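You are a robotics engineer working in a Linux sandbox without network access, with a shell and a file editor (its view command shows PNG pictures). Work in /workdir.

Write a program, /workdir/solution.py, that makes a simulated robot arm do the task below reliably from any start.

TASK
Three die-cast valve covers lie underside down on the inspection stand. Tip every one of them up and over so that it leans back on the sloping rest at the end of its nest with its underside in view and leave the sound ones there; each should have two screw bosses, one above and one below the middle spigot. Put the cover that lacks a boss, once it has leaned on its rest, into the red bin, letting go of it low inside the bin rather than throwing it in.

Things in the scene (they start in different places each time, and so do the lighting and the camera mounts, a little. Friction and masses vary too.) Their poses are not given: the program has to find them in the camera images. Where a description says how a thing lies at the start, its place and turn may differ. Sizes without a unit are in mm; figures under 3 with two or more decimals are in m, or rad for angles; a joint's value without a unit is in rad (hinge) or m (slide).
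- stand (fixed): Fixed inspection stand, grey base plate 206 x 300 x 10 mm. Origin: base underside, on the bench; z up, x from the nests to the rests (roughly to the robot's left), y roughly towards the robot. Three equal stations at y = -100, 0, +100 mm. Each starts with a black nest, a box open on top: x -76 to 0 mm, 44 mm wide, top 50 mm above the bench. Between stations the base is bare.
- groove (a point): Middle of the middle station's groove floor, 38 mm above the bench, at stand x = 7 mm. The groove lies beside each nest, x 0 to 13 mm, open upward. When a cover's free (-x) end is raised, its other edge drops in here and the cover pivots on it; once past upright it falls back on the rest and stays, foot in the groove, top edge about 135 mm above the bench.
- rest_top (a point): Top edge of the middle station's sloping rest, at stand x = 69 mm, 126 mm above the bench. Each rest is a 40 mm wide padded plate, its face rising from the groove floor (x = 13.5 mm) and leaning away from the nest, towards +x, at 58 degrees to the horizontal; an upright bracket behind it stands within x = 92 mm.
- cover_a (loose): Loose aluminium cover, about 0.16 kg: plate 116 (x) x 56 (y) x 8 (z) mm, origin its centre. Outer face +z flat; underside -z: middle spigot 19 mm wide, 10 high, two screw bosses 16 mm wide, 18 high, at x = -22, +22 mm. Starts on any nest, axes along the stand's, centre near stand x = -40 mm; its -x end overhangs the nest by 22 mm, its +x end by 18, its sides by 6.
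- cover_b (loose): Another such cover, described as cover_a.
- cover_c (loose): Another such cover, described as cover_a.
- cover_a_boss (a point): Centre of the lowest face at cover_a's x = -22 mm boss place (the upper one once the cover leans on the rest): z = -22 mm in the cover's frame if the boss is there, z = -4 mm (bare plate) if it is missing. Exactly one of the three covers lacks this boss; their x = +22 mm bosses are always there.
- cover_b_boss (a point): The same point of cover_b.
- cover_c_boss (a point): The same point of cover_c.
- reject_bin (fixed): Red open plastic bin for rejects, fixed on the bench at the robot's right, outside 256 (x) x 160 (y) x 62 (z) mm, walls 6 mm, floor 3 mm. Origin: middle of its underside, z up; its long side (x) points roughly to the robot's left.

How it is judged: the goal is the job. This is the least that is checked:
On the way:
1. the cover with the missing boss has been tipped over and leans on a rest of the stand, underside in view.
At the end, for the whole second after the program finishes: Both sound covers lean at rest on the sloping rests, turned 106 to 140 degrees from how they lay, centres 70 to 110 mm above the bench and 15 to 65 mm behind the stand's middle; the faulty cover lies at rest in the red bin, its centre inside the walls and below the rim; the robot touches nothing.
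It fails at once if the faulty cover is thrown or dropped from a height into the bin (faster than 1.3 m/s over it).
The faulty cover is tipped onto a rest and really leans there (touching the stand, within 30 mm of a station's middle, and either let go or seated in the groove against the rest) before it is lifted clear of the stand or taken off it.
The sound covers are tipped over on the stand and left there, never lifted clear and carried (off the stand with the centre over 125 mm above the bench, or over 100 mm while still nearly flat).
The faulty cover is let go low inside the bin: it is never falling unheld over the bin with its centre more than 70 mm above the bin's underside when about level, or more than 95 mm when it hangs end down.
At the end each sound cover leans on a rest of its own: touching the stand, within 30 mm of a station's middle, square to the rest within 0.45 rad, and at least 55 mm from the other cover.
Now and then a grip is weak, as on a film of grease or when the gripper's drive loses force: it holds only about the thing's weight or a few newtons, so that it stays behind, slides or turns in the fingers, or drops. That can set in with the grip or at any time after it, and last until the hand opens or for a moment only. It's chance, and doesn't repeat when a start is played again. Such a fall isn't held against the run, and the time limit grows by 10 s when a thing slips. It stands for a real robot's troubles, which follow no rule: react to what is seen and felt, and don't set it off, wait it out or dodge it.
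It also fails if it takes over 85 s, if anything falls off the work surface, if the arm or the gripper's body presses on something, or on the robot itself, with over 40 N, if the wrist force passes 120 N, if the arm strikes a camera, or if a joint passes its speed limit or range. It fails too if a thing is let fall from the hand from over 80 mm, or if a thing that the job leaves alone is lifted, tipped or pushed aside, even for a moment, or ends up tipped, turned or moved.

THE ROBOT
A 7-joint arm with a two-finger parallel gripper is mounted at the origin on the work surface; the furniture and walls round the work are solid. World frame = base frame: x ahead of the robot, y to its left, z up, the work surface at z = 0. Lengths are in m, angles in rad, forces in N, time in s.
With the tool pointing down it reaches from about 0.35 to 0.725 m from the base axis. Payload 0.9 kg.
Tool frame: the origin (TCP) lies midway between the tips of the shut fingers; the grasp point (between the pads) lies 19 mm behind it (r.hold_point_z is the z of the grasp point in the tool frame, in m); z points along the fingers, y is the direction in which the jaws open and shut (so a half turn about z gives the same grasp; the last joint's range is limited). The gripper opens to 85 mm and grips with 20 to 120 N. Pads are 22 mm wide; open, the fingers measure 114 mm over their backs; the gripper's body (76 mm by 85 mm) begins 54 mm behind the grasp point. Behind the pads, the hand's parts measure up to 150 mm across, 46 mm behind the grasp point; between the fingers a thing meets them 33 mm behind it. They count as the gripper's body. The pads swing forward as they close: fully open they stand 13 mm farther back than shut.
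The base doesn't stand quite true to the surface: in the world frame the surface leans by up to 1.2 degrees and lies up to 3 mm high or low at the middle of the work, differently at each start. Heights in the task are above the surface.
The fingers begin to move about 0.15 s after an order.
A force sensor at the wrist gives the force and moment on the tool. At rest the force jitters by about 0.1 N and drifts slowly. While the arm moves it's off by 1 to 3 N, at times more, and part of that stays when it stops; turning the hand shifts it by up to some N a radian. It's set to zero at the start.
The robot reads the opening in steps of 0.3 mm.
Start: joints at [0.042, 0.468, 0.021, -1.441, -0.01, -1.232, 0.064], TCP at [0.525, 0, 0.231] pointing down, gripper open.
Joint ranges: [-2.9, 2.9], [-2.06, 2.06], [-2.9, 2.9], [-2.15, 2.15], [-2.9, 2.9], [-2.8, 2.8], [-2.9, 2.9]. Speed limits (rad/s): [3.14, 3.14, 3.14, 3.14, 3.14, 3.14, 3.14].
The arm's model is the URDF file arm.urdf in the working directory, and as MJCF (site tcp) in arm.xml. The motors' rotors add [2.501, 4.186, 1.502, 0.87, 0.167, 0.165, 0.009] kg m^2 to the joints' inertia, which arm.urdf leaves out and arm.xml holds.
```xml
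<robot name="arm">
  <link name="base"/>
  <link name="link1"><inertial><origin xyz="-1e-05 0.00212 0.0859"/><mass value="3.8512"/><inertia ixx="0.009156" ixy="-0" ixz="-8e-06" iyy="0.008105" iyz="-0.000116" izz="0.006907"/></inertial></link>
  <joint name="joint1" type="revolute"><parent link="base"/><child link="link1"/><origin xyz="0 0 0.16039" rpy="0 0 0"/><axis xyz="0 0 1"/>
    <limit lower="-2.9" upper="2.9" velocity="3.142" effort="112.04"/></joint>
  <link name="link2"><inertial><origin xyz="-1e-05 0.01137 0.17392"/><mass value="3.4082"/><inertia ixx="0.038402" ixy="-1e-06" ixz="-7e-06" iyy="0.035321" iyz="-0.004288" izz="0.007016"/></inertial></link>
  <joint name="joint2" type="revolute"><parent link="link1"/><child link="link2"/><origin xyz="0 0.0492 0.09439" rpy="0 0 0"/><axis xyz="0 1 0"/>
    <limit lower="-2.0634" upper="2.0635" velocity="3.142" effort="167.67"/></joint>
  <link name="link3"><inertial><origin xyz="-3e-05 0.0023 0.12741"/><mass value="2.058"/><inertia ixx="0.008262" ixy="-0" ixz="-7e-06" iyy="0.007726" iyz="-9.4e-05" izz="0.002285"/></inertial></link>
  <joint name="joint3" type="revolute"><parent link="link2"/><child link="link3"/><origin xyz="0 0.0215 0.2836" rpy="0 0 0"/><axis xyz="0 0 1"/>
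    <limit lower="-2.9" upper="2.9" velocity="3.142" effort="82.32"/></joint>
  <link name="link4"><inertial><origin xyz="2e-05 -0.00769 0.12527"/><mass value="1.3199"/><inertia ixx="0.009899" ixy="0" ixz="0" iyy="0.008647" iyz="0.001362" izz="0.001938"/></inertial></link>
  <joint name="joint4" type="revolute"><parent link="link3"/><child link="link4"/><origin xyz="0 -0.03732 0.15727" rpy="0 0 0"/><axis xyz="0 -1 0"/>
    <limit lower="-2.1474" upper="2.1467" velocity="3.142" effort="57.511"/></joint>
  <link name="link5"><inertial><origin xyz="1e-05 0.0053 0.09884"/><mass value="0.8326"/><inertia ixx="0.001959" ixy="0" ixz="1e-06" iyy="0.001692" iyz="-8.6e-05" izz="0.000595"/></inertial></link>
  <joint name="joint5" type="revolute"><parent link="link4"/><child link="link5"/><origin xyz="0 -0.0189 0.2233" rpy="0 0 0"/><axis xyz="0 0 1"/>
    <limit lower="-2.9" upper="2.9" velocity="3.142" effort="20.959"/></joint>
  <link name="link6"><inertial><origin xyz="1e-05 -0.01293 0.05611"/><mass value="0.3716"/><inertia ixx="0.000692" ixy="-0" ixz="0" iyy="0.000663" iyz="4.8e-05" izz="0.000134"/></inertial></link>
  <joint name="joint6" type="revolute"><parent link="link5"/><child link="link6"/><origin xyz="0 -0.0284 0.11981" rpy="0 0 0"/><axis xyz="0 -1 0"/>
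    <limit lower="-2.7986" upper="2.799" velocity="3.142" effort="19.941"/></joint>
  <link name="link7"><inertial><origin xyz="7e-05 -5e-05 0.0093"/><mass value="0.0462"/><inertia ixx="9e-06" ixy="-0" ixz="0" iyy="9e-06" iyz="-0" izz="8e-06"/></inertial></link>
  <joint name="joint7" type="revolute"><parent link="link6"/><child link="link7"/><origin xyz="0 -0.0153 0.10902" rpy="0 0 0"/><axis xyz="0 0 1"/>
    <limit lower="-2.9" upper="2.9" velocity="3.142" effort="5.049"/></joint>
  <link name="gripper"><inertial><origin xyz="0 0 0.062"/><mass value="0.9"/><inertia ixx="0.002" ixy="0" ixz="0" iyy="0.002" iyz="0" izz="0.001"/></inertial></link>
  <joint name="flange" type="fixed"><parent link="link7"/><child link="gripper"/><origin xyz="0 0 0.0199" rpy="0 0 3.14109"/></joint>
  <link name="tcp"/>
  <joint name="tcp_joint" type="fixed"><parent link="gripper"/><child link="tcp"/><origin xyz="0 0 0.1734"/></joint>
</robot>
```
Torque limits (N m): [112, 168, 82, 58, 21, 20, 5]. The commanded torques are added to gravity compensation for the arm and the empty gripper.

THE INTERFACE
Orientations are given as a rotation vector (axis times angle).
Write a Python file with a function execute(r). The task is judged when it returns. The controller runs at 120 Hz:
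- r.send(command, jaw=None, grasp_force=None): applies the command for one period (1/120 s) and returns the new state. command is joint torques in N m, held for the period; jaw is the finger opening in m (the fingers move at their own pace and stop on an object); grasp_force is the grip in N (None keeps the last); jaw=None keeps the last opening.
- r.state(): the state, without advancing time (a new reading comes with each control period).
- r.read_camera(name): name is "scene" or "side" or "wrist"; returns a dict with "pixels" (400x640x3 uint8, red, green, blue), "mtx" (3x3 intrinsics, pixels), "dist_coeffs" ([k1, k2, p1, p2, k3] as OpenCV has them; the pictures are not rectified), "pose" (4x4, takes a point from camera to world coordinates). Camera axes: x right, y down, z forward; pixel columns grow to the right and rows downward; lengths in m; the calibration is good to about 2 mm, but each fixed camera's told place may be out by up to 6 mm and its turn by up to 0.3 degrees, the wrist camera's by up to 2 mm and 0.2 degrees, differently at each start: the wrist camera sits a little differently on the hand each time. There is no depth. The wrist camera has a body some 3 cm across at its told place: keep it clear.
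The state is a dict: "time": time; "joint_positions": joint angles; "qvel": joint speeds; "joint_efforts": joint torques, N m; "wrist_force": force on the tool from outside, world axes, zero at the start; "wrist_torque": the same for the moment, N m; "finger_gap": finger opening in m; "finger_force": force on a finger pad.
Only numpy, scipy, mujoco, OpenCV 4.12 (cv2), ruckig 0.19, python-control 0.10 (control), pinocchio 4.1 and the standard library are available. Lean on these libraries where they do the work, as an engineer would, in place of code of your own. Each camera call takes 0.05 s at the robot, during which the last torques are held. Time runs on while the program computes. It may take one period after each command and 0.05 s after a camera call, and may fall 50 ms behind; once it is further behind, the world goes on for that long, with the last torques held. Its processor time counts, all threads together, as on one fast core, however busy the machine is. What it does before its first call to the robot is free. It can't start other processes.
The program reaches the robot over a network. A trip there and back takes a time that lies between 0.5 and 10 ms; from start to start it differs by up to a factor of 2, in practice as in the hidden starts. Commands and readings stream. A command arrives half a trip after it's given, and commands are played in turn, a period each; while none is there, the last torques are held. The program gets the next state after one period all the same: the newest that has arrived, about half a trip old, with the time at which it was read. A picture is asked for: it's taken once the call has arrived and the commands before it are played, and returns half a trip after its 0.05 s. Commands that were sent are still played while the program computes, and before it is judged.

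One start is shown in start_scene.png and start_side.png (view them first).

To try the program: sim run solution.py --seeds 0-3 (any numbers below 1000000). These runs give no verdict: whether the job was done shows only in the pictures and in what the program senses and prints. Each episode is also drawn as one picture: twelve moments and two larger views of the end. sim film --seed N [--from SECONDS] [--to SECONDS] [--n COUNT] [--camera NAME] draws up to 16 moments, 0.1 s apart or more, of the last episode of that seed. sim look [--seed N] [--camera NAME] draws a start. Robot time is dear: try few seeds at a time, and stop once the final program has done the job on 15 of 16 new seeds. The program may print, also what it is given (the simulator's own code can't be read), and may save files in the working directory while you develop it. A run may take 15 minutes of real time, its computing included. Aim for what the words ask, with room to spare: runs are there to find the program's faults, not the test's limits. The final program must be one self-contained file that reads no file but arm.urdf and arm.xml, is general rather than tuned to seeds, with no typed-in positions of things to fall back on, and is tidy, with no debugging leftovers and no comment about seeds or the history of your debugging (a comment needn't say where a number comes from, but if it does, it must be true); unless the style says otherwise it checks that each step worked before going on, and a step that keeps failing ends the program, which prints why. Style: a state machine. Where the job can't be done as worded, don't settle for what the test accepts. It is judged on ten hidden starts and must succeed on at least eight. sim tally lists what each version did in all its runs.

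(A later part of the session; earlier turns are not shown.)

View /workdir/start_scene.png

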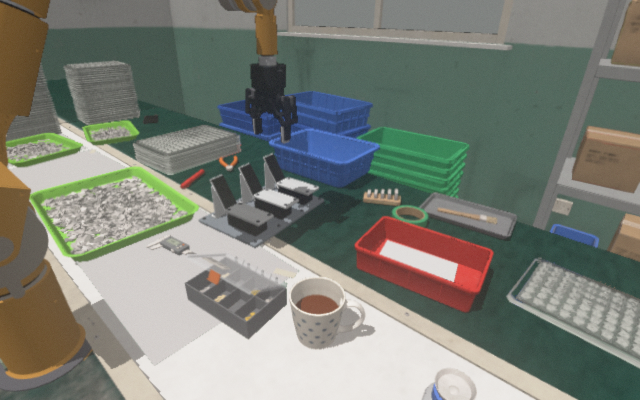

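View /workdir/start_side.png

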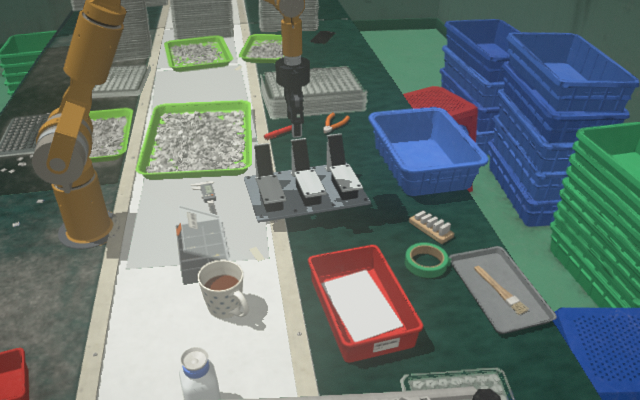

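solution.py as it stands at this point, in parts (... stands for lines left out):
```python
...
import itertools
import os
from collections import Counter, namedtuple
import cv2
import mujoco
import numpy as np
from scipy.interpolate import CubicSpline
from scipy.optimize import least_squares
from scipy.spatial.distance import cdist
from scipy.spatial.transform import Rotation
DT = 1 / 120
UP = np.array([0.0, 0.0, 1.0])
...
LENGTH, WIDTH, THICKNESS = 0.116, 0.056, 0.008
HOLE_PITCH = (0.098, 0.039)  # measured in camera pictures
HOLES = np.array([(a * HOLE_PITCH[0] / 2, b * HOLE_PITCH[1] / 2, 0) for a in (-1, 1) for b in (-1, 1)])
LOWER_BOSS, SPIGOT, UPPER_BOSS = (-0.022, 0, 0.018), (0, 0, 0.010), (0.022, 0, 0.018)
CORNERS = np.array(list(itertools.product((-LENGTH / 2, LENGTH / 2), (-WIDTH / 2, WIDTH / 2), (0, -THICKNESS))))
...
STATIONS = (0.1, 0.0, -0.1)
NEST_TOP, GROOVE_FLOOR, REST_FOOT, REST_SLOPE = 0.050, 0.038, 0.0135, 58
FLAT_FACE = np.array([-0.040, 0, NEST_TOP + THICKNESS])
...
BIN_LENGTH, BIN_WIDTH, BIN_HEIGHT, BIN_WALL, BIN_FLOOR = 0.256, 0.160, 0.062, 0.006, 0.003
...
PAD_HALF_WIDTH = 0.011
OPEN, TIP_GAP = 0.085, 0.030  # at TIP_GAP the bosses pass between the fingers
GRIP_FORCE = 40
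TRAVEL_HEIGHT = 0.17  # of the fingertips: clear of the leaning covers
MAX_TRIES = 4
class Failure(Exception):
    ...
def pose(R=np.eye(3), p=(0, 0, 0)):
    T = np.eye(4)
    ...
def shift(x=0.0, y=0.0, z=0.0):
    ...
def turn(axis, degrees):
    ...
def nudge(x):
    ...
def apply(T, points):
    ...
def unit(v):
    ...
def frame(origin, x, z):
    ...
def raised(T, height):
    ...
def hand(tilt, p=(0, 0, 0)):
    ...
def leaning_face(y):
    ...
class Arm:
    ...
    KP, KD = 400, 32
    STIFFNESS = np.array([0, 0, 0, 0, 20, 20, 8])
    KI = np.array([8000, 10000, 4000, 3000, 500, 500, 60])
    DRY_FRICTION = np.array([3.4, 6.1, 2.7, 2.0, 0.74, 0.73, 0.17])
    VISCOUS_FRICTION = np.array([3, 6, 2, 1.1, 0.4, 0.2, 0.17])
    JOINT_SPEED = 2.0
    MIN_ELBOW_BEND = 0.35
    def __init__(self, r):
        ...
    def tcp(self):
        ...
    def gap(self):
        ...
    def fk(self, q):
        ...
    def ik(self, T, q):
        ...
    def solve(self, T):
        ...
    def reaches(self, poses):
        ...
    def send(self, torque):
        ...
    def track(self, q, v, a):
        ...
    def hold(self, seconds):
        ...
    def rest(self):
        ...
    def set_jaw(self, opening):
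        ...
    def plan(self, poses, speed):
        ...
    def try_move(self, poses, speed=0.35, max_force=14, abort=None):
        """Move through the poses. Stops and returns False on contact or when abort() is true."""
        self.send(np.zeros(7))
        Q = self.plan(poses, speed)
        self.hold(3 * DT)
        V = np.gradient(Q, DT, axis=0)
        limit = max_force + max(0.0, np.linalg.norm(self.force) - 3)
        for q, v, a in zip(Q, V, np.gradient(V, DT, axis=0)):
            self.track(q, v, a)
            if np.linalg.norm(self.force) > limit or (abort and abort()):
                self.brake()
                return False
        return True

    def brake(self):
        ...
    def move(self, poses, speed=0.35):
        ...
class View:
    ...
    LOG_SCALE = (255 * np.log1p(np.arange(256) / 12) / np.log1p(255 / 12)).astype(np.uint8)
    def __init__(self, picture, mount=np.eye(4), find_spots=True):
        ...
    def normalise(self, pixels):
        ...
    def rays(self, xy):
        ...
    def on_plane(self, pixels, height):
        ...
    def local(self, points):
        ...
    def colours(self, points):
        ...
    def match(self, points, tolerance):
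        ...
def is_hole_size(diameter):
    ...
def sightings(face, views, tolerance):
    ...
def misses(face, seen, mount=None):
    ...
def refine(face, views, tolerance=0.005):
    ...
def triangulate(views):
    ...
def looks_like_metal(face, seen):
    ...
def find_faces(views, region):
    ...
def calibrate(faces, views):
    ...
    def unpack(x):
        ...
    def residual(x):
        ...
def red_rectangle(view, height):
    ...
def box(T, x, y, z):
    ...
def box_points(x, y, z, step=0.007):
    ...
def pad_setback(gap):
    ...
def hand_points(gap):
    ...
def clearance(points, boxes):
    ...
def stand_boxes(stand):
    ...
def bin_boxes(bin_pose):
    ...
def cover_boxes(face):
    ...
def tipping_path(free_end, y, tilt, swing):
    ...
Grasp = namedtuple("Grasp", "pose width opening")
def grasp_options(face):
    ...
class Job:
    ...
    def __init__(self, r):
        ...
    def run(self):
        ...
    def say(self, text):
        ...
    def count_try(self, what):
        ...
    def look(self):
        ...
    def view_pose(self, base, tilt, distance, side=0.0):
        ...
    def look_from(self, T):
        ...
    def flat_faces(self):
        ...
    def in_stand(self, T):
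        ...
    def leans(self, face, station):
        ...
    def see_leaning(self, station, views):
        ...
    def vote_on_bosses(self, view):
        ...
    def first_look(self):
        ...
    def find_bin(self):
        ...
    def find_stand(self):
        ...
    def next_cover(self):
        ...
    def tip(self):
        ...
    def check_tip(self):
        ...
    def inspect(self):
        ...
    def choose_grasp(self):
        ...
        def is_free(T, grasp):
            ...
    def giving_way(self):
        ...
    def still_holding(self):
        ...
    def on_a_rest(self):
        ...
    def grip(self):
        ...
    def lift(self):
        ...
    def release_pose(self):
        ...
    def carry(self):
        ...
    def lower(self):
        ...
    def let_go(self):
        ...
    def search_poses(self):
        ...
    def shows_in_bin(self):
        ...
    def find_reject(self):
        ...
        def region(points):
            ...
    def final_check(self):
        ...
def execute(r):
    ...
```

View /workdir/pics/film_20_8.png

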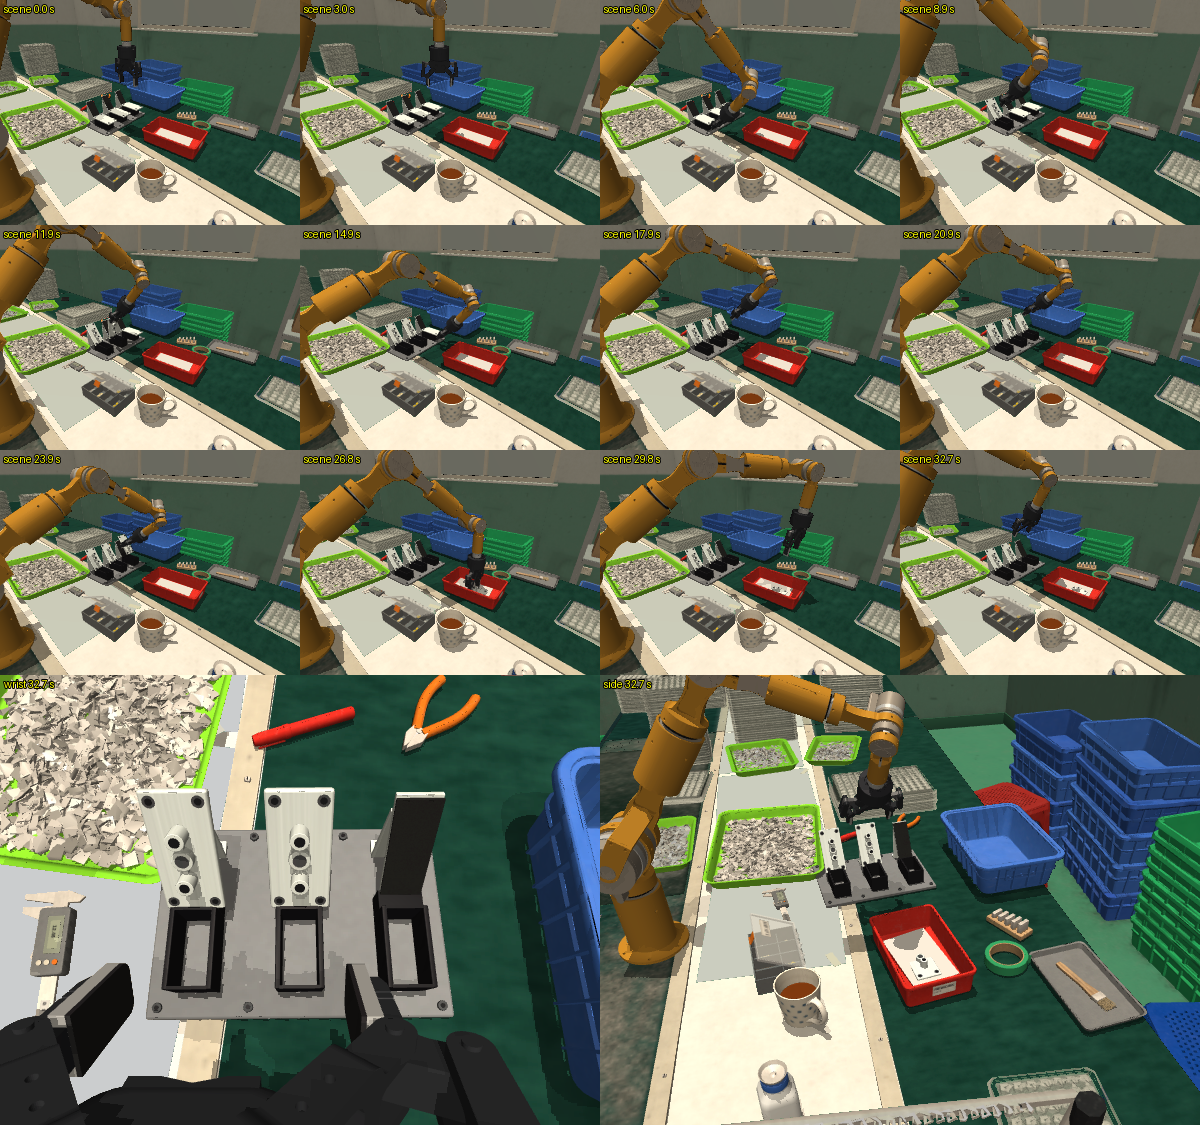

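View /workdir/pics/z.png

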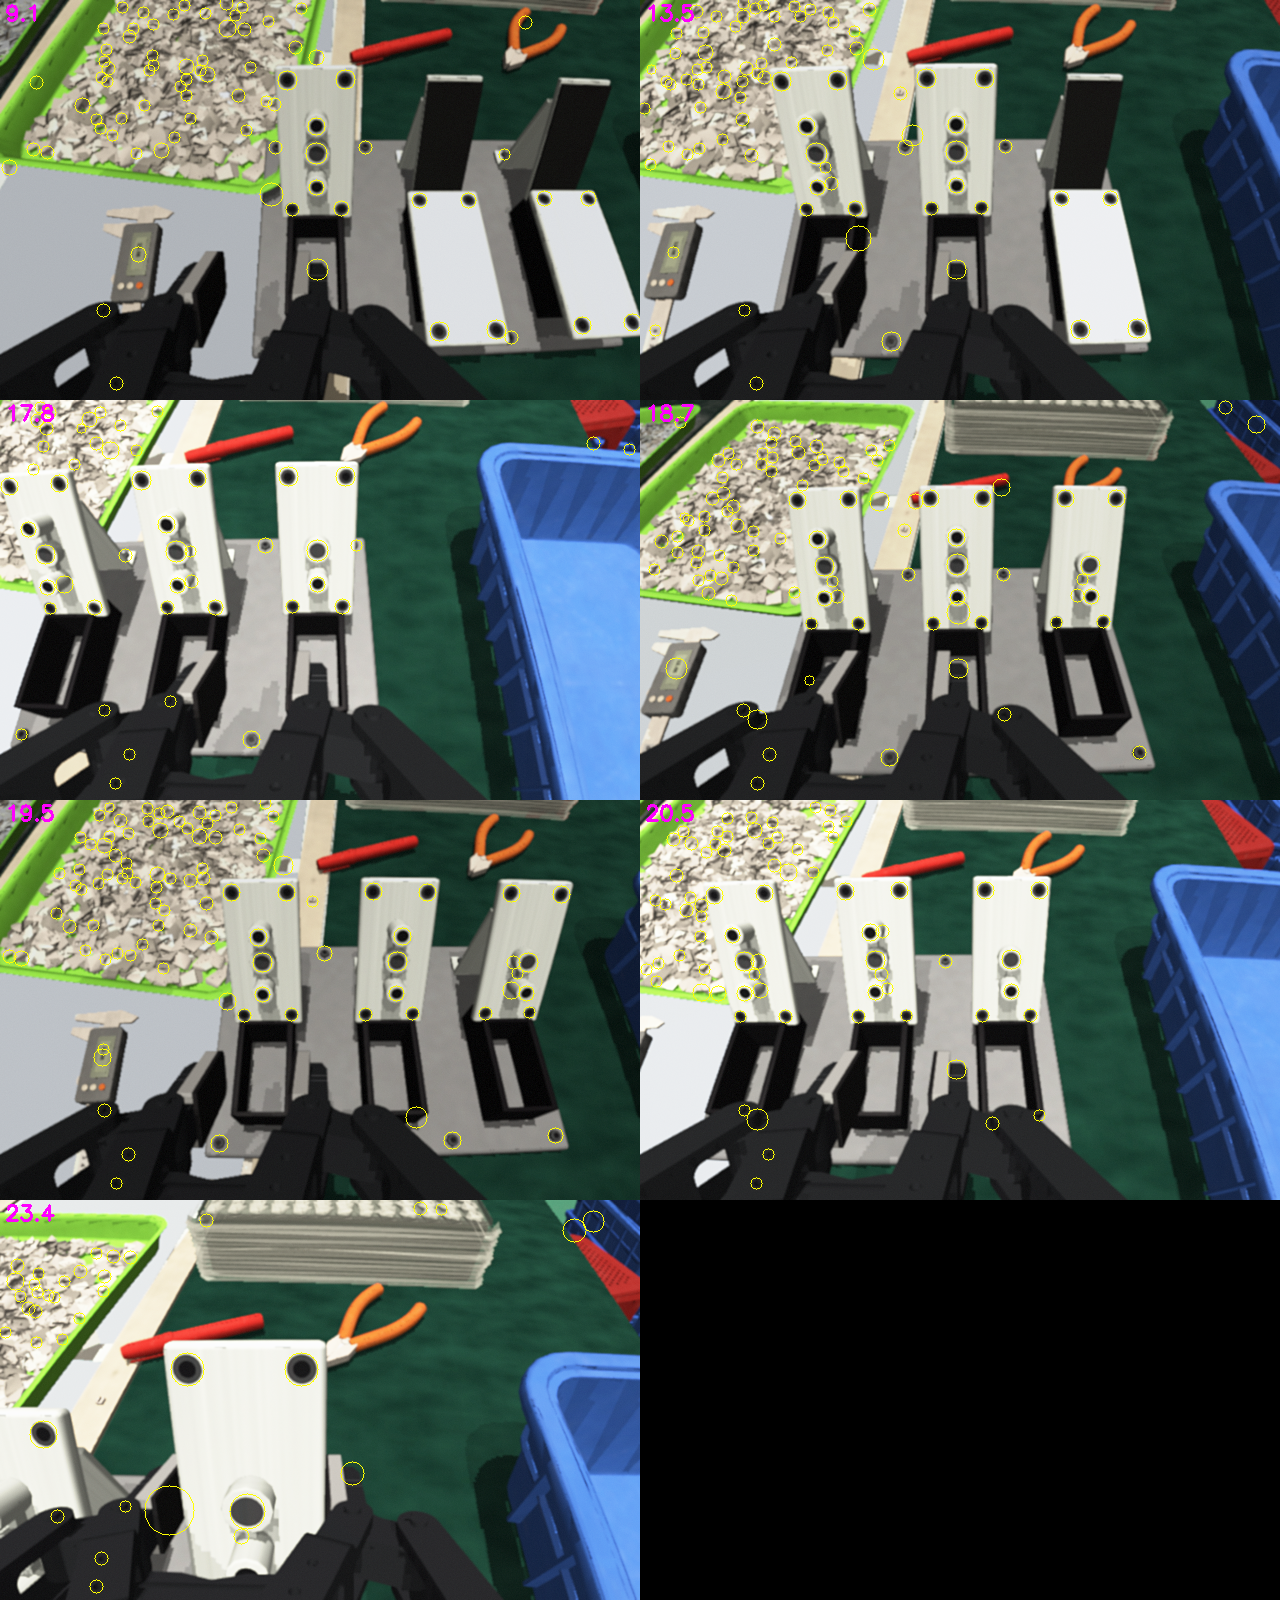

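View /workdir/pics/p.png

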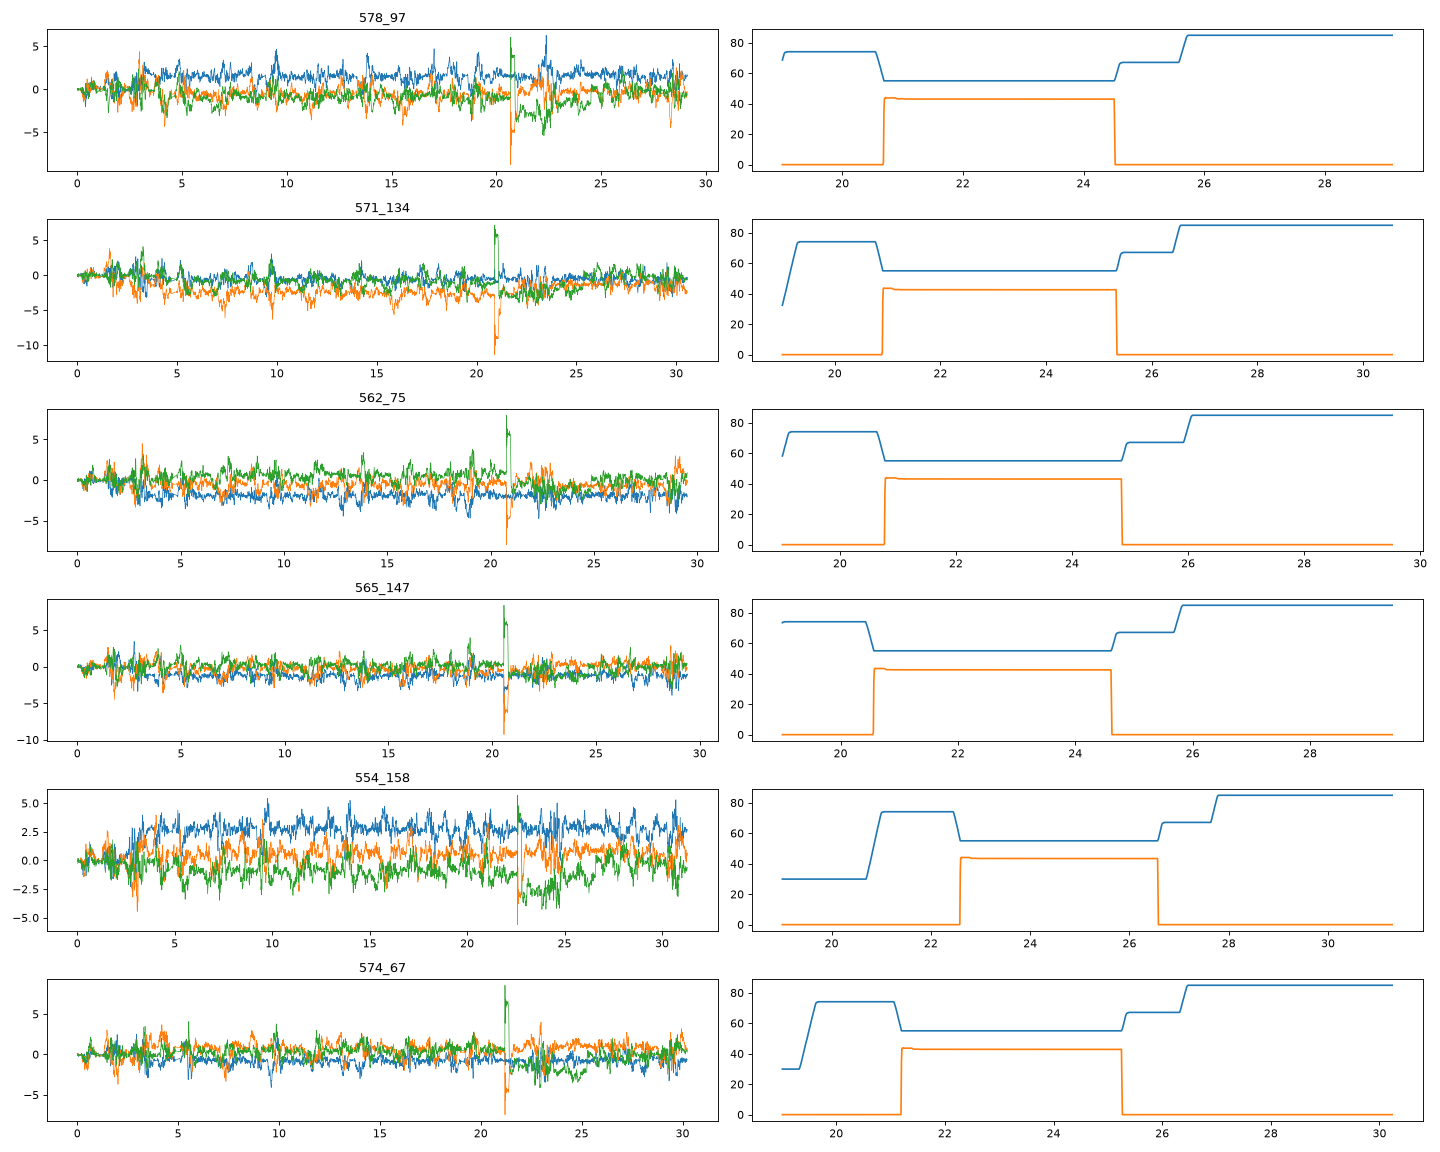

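```bash
cd /workdir; python3 - <<'E'
s=open('solution.py').read()
s=s.replace("        limit = max_force + max(0.0, np.linalg.norm(self.force) - 3)\n","        before = self.force.copy()\n")
s=s.replace("            if np.linalg.norm(self.force) > limit or (abort and abort()):","            contact = min(np.linalg.norm(self.force), np.linalg.norm(self.force - before))\n            if contact > max_force or (abort and abort()):")
open('solution.py','w').write(s)
E
cat > dev/off5.py <<'E'
import sys,pickle,time;sys.path.insert(0,'/workdir')
from solution import *
np.set_printoptions(precision=1,suppress=True,linewidth=150)
pics,L,msg,S,B,m,F=pickle.load(open(f'data/run_554_158.pkl','rb'))
for c in pics:
  if 17<c['t']<21:
    v=View(c,m)
    for f in F:
        P=apply(f,[*HOLES,LOWER_BOSS,SPIGOT,UPPER_BOSS]);l=v.local(P);d=cdist(l[:,:2]/l[:,2:],v.spots)*l[:,2:];j=d.argmin(1)
        print(round(c['t'],1),d.min(1)*1e3,v.sizes[j]*l[:,2]*1e3,len(refine(f,[v])[1]))
E
python3 dev/off5.py
cat > dev/mock.py <<'E'
import sys,time;sys.path.insert(0,'/workdir')
from solution import *
import solution
np.set_printoptions(precision=3,suppress=True,linewidth=150)
CAM=np.array([[0,-.9577,-.2878,.0727],[1,0,0,.0242],[0,-.2878,.9577,-.1434],[0,0,0,1]])
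class R:
    def state(s): return dict(time=0,joint_positions=np.array([0.042,0.468,0.021,-1.441,-0.01,-1.232,0.064]),qvel=np.zeros(7),finger_gap=.085,finger_force=40)
class MA(Arm):
    def __init__(s,r): super().__init__(r);s.t=0;s.trace=[];s.w=.056;s.vmax=0
    def send(s,t): pass
    def hold(s,t): s.t+=t
    def set_jaw(s,o): s.jaw=o if o else s.w;s.state['finger_gap']=s.jaw;s.t+=.5
    def try_move(s,poses,speed=.35,**k):
        Q=s.plan(poses,speed);s.t+=len(Q)*DT;s.q=Q[-1];s.vmax=max(s.vmax,np.abs(np.diff(Q,axis=0)).max()/DT)
        assert (np.abs(Q)<s.model.jnt_range[:,1]-.02).all(),'limit'
        s.trace+=[(s.fk(q),s.jaw) for q in Q[::6]];return True
def make(S,B):
    j=Job(R());j.arm=MA(R());j.stand,j.bin,j.camera=S,B,CAM;j.say=lambda t:None
    class V:
        def match(s,*a): return [1]
    j.look=lambda:V()
    return j
HP={}
def clr(j,solids):
    m=1
    for T,g in j.arm.trace:
        if g not in HP: HP[g]=hand_points(g)
        m=min(m,clearance(apply(T,HP[g]),solids))
    j.arm.trace=[];return round(m*1e3,1)
def scene(rng,ext=False):
    u=(lambda a,b:rng.choice([a,b])) if ext else rng.uniform
    S=shift(u(.535,.585),u(.055,.165))@turn('z',u(78,102));B=shift(u(.52,.61),u(-.37,-.235))@turn('z',u(78,102));return S,B
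if __name__=='__main__':
  rng=np.random.default_rng(0)
  for n in range(40):
    S,B=scene(rng,True);j=make(S,B);j.faces=[S@shift(*FLAT_FACE)@shift(y=y) for y in STATIONS];out=[]
    fixed=stand_boxes(S)+bin_boxes(B)
    try:
        out.append(j.look_from(j.view_pose(B@turn('z',-90)@shift(z=.04),5,.35)) is not None)
        for t in (5,36): out.append(j.look_from(j.view_pose(j.faces[1],t,.32)) is not None)
        for s in range(3):
            j.station=s;j.tip();out.append(clr(j,fixed+sum([cover_boxes(j.faces[k]) for k in range(3) if k!=s],[])))
            out.append(j.look_from(j.view_pose(S@shift(.03,STATIONS[s],.085),45,.27)) is not None)
        out.append(j.look_from(j.view_pose(S@shift(.035,0,.09),55,.28)) is not None)
        out.append(clr(j,fixed+sum([cover_boxes(f) for f in j.faces],[])))
        q=j.arm.q
        for s in range(3):
            j.arm.q=q;j.reject=s;j.grip();j.lift();j.carry();j.lower();j.let_go()
            out.append((round(np.degrees(np.arccos(-j.grasp.pose[2,2]))),clr(j,fixed+sum([cover_boxes(j.faces[k]) for k in range(3) if k!=s],[]))))
        out.append(len(list(j.search_poses())))
    except Failure as e: out.append(str(e))
    print(S[:2,3],round(np.degrees(np.arctan2(S[1,0],S[0,0]))),B[:2,3],str(out).replace('np.float64','').replace('True','T'),round(j.arm.vmax,2))
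E
python3 dev/mock.py
```

```text
17.8 [0.1 0.  0.2 0.3 0.1 0.4 0.1] [7.5 5.2 8.4 7.7 7.  9.9 7.1] 3
17.8 [0.  0.1 0.  0.  0.1 0.3 0. ] [ 7.3  6.1  8.6  8.7  7.4 10.7  7.8] 4
17.8 [ 0.   0.   0.   0.1  0.   0.  18.5] [ 7.2  6.2  8.8  8.8  7.7 11.3 10.6] 4
18.7 [0.1 0.1 0.2 0.2 0.1 0.3 0.2] [ 6.   5.5  8.8  8.6  7.9 10.8  7.9] 4
18.7 [0.1 0.1 0.1 0.  0.1 0.6 0.1] [ 5.9  5.9  9.2  9.3  7.8 11.3  7.9] 4
18.7 [ 0.   0.1  0.1  0.   0.1  0.1 20.9] [ 6.   5.4  8.6  8.7  7.8 11.2 10.6] 3
19.5 [0.1 0.  0.1 0.1 0.1 0.3 0.1] [ 7.2  6.   9.   8.8  7.7 10.8  8. ] 4
19.5 [0.1 0.1 0.1 0.1 0.1 0.3 0.1] [ 7.   6.9  8.9  9.   7.6 10.7  8. ] 4
19.5 [ 0.1  0.   0.1  0.   0.1  0.1 20.7] [ 5.3  7.3  8.1  8.4  7.3 10.6 10. ] 3
20.5 [0.1 0.1 0.1 0.2 0.1 0.3 0.1] [ 6.7  5.1  8.5  8.1  7.3 10.6  7.3] 3
20.5 [0.1 0.1 0.  0.  0.1 0.3 0.1] [ 5.5  5.7  8.7  8.8  7.7 10.9  7.8] 4
20.5 [ 0.   0.   0.   0.   0.1  0.  19.5] [ 5.8  5.8  8.7  8.8  7.7 11.  10.3] 4
[0.585 0.165] 102 [ 0.52 -0.37] [T, T, T, (11.1), T, (4.2), T, (4.2), T, T, (4.2), (58, (7.9)), (58, (7.8)), (58, (7.8)), 19] 1.94
[0.535 0.055] 78 [ 0.61  -0.235] [T, T, T, (10.7), T, (4.2), T, 'there is no room to tip cover 3'] 1.75
[0.585 0.165] 102 [ 0.61  -0.235] [T, T, T, (11.1), T, (4.2), T, (4.2), T, T, (4.2), (58, (7.9)), (58, (7.9)), (58, (7.8)), 17] 1.94
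[0.585 0.165] 78 [ 0.61  -0.235] [T, T, T, (10.7), T, (4.2), T, (4.2), T, T, (4.2), (58, (7.7)), (58, (7.8)), (58, (8.0)), 18] 1.89
[0.535 0.165] 102 [ 0.52  -0.235] [T, T, T, (11.0), T, (4.2), T, (4.2), T, T, (4.2), (58, (8.0)), (58, (7.8)), (58, (7.8)), 20] 1.83
[0.585 0.055] 78 [ 0.61 -0.37] [T, T, T, (10.8), T, (4.2), T, (4.2), T, T, (4.2), (58, (7.8)), (58, (7.8)), (58, (8.0)), 17] 1.6
[0.535 0.055] 78 [ 0.52 -0.37] [T, T, T, (10.7), T, (4.2), T, (4.2), T, T, (4.2), (58, (7.8)), (58, (7.9)), (58, (8.0)), 18] 1.78
[0.535 0.055] 78 [ 0.61  -0.235] [T, T, T, (10.7), T, (4.2), T, 'there is no room to tip cover 3'] 1.75
[0.535 0.165] 102 [ 0.52 -0.37] [T, T, T, (11.0), T, (4.2), T, (4.2), T, T, (4.2), (58, (8.0)), (58, (7.9)), (58, (7.8)), 19] 1.81
[0.585 0.165] 78 [ 0.61  -0.235] [T, T, T, (10.7), T, (4.2), T, (4.2), T, T, (4.2), (58, (7.7)), (58, (7.8)), (58, (8.0)), 18] 1.73
[0.585 0.165] 102 [ 0.52  -0.235] [T, T, T, (11.1), T, (4.2), T, (4.2), T, T, (4.2), (58, (7.9)), (58, (7.8)), (58, (7.7)), 21] 1.94
[0.585 0.165] 102 [ 0.61 -0.37] [T, T, T, (11.1), T, (4.2), T, (4.2), T, T, (4.2), (58, (8.0)), (58, (7.9)), (58, (7.9)), 17] 1.94
[0.535 0.055] 102 [ 0.61 -0.37] [T, T, T, (11.1), T, (4.2), T, (4.2), T, T, (4.2), (58, (7.9)), (58, (8.0)), (58, (7.9)), 18] 1.87
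[0.585 0.055] 102 [ 0.61 -0.37] [T, T, T, (11.1), T, (4.2), T, (4.2), T, T, (4.4), (58, (7.9)), (58, (7.9)), (58, (7.8)), 17] 1.92
[0.585 0.165] 102 [ 0.52  -0.235] [T, T, T, (11.1), T, (4.2), T, (4.2), T, T, (4.2), (58, (7.9)), (58, (7.8)), (58, (7.7)), 21] 1.94
[0.535 0.165] 78 [ 0.52  -0.235] [T, T, T, (10.9), T, (4.2), T, (4.2), T, T, (4.2), (58, (7.8)), (58, (7.9)), (58, (7.9)), 21] 1.72
[0.535 0.055] 78 [ 0.61 -0.37] [T, T, T, (10.7), T, (4.2), T, (4.2), T, T, (4.2), (58, (7.7)), (58, (7.8)), (58, (7.9)), 18] 1.69
[0.535 0.055] 102 [ 0.61 -0.37] [T, T, T, (11.1), T, (4.2), T, (4.2), T, T, (4.2), (58, (7.9)), (58, (8.0)), (58, (7.9)), 18] 1.87
[0.585 0.055] 102 [ 0.52  -0.235] [T, T, T, 'there is no room to tip cover 1'] 1.98
[0.585 0.165] 102 [ 0.52  -0.235] [T, T, T, (11.1), T, (4.2), T, (4.2), T, T, (4.2), (58, (7.9)), (58, (7.8)), (58, (7.7)), 21] 1.94
[0.585 0.055] 102 [ 0.52  -0.235] [T, T, T, 'there is no room to tip cover 1'] 1.98
[0.585 0.165] 102 [ 0.52  -0.235] [T, T, T, (11.1), T, (4.2), T, (4.2), T, T, (4.2), (58, (7.9)), (58, (7.8)), (58, (7.7)), 21] 1.94
[0.585 0.055] 102 [ 0.61 -0.37] [T, T, T, (11.1), T, (4.2), T, (4.2), T, T, (4.4), (58, (7.9)), (58, (7.9)), (58, (7.8)), 17] 1.92
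[0.585 0.055] 102 [ 0.61  -0.235] [T, T, T, (7.7), T, (4.2), T, (4.2), T, T, (4.2), (58, (7.8)), (58, (7.9)), (58, (7.7)), 17] 1.98
[0.535 0.055] 78 [ 0.61 -0.37] [T, T, T, (10.7), T, (4.2), T, (4.2), T, T, (4.2), (58, (7.8)), (58, (7.8)), (58, (7.9)), 18] 1.8
[0.535 0.055] 102 [ 0.61 -0.37] [T, T, T, (11.1), T, (4.2), T, (4.2), T, T, (4.2), (58, (7.9)), (58, (8.0)), (58, (7.9)), 18] 1.87
[0.585 0.165] 78 [ 0.52  -0.235] [T, T, T, (10.7), T, (4.2), T, (4.2), T, T, (4.2), (58, (7.8)), (58, (8.0)), (58, (7.9)), 21] 1.73
[0.535 0.055] 78 [ 0.61 -0.37] [T, T, T, (10.7), T, (4.2), T, (4.2), T, T, (4.2), (58, (7.7)), (58, (7.8)), (58, (7.9)), 18] 1.69
[0.535 0.055] 78 [ 0.61  -0.235] [T, T, T, (10.7), T, (4.2), T, 'there is no room to tip cover 3'] 1.75
[0.585 0.165] 78 [ 0.52 -0.37] [T, T, T, (10.7), T, (4.2), T, (4.2), T, T, (4.2), (58, (7.9)), (58, (8.0)), (58, (7.9)), 19] 1.73
[0.585 0.165] 102 [ 0.61  -0.235] [T, T, T, (11.1), T, (4.2), T, (4.2), T, T, (4.2), (58, (7.9)), (58, (7.9)), (58, (7.8)), 17] 1.96
[0.535 0.165] 78 [ 0.61  -0.235] [T, T, T, (10.9), T, (4.2), T, (4.2), T, T, (4.2), (58, (7.7)), (58, (7.7)), (58, (7.9)), 19] 1.72
[0.535 0.055] 102 [ 0.61 -0.37] [T, T, T, (11.1), T, (4.2), T, (4.2), T, T, (4.2), (58, (7.9)), (58, (8.0)), (58, (7.9)), 18] 1.87
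[0.535 0.165] 78 [ 0.52 -0.37] [T, T, T, (10.9), T, (4.2), T, (4.2), T, T, (4.2), (58, (7.8)), (58, (7.9)), (58, (8.0)), 18] 1.72
[0.585 0.165] 78 [ 0.61  -0.235] [T, T, T, (10.7), T, (4.2), T, (4.2), T, T, (4.2), (58, (7.7)), (58, (7.8)), (58, (8.0)), 18] 1.89
[0.535 0.165] 102 [ 0.52 -0.37] [T, T, T, (11.0), T, (4.2), T, (4.2), T, T, (4.2), (58, (8.0)), (58, (7.9)), (58, (7.8)), 19] 1.81
[0.585 0.055] 102 [ 0.61 -0.37] [T, T, T, (11.1), T, (4.2), T, (4.2), T, T, (4.4), (58, (7.9)), (58, (7.9)), (58, (7.8)), 17] 1.92
[0.585 0.055] 102 [ 0.61 -0.37] [T, T, T, (11.1), T, (4.2), T, (4.2), T, T, (4.4), (58, (7.9)), (58, (7.9)), (58, (7.8)), 17] 1.92
[0.535 0.165] 78 [ 0.61  -0.235] [T, T, T, (10.9), T, (4.2), T, (4.2), T, T, (4.2), (58, (7.7)), (58, (7.7)), (58, (7.9)), 19] 1.72
[0.535 0.055] 78 [ 0.61  -0.235] [T, T, T, (10.7), T, (4.2), T, 'there is no room to tip cover 3'] 1.93
```

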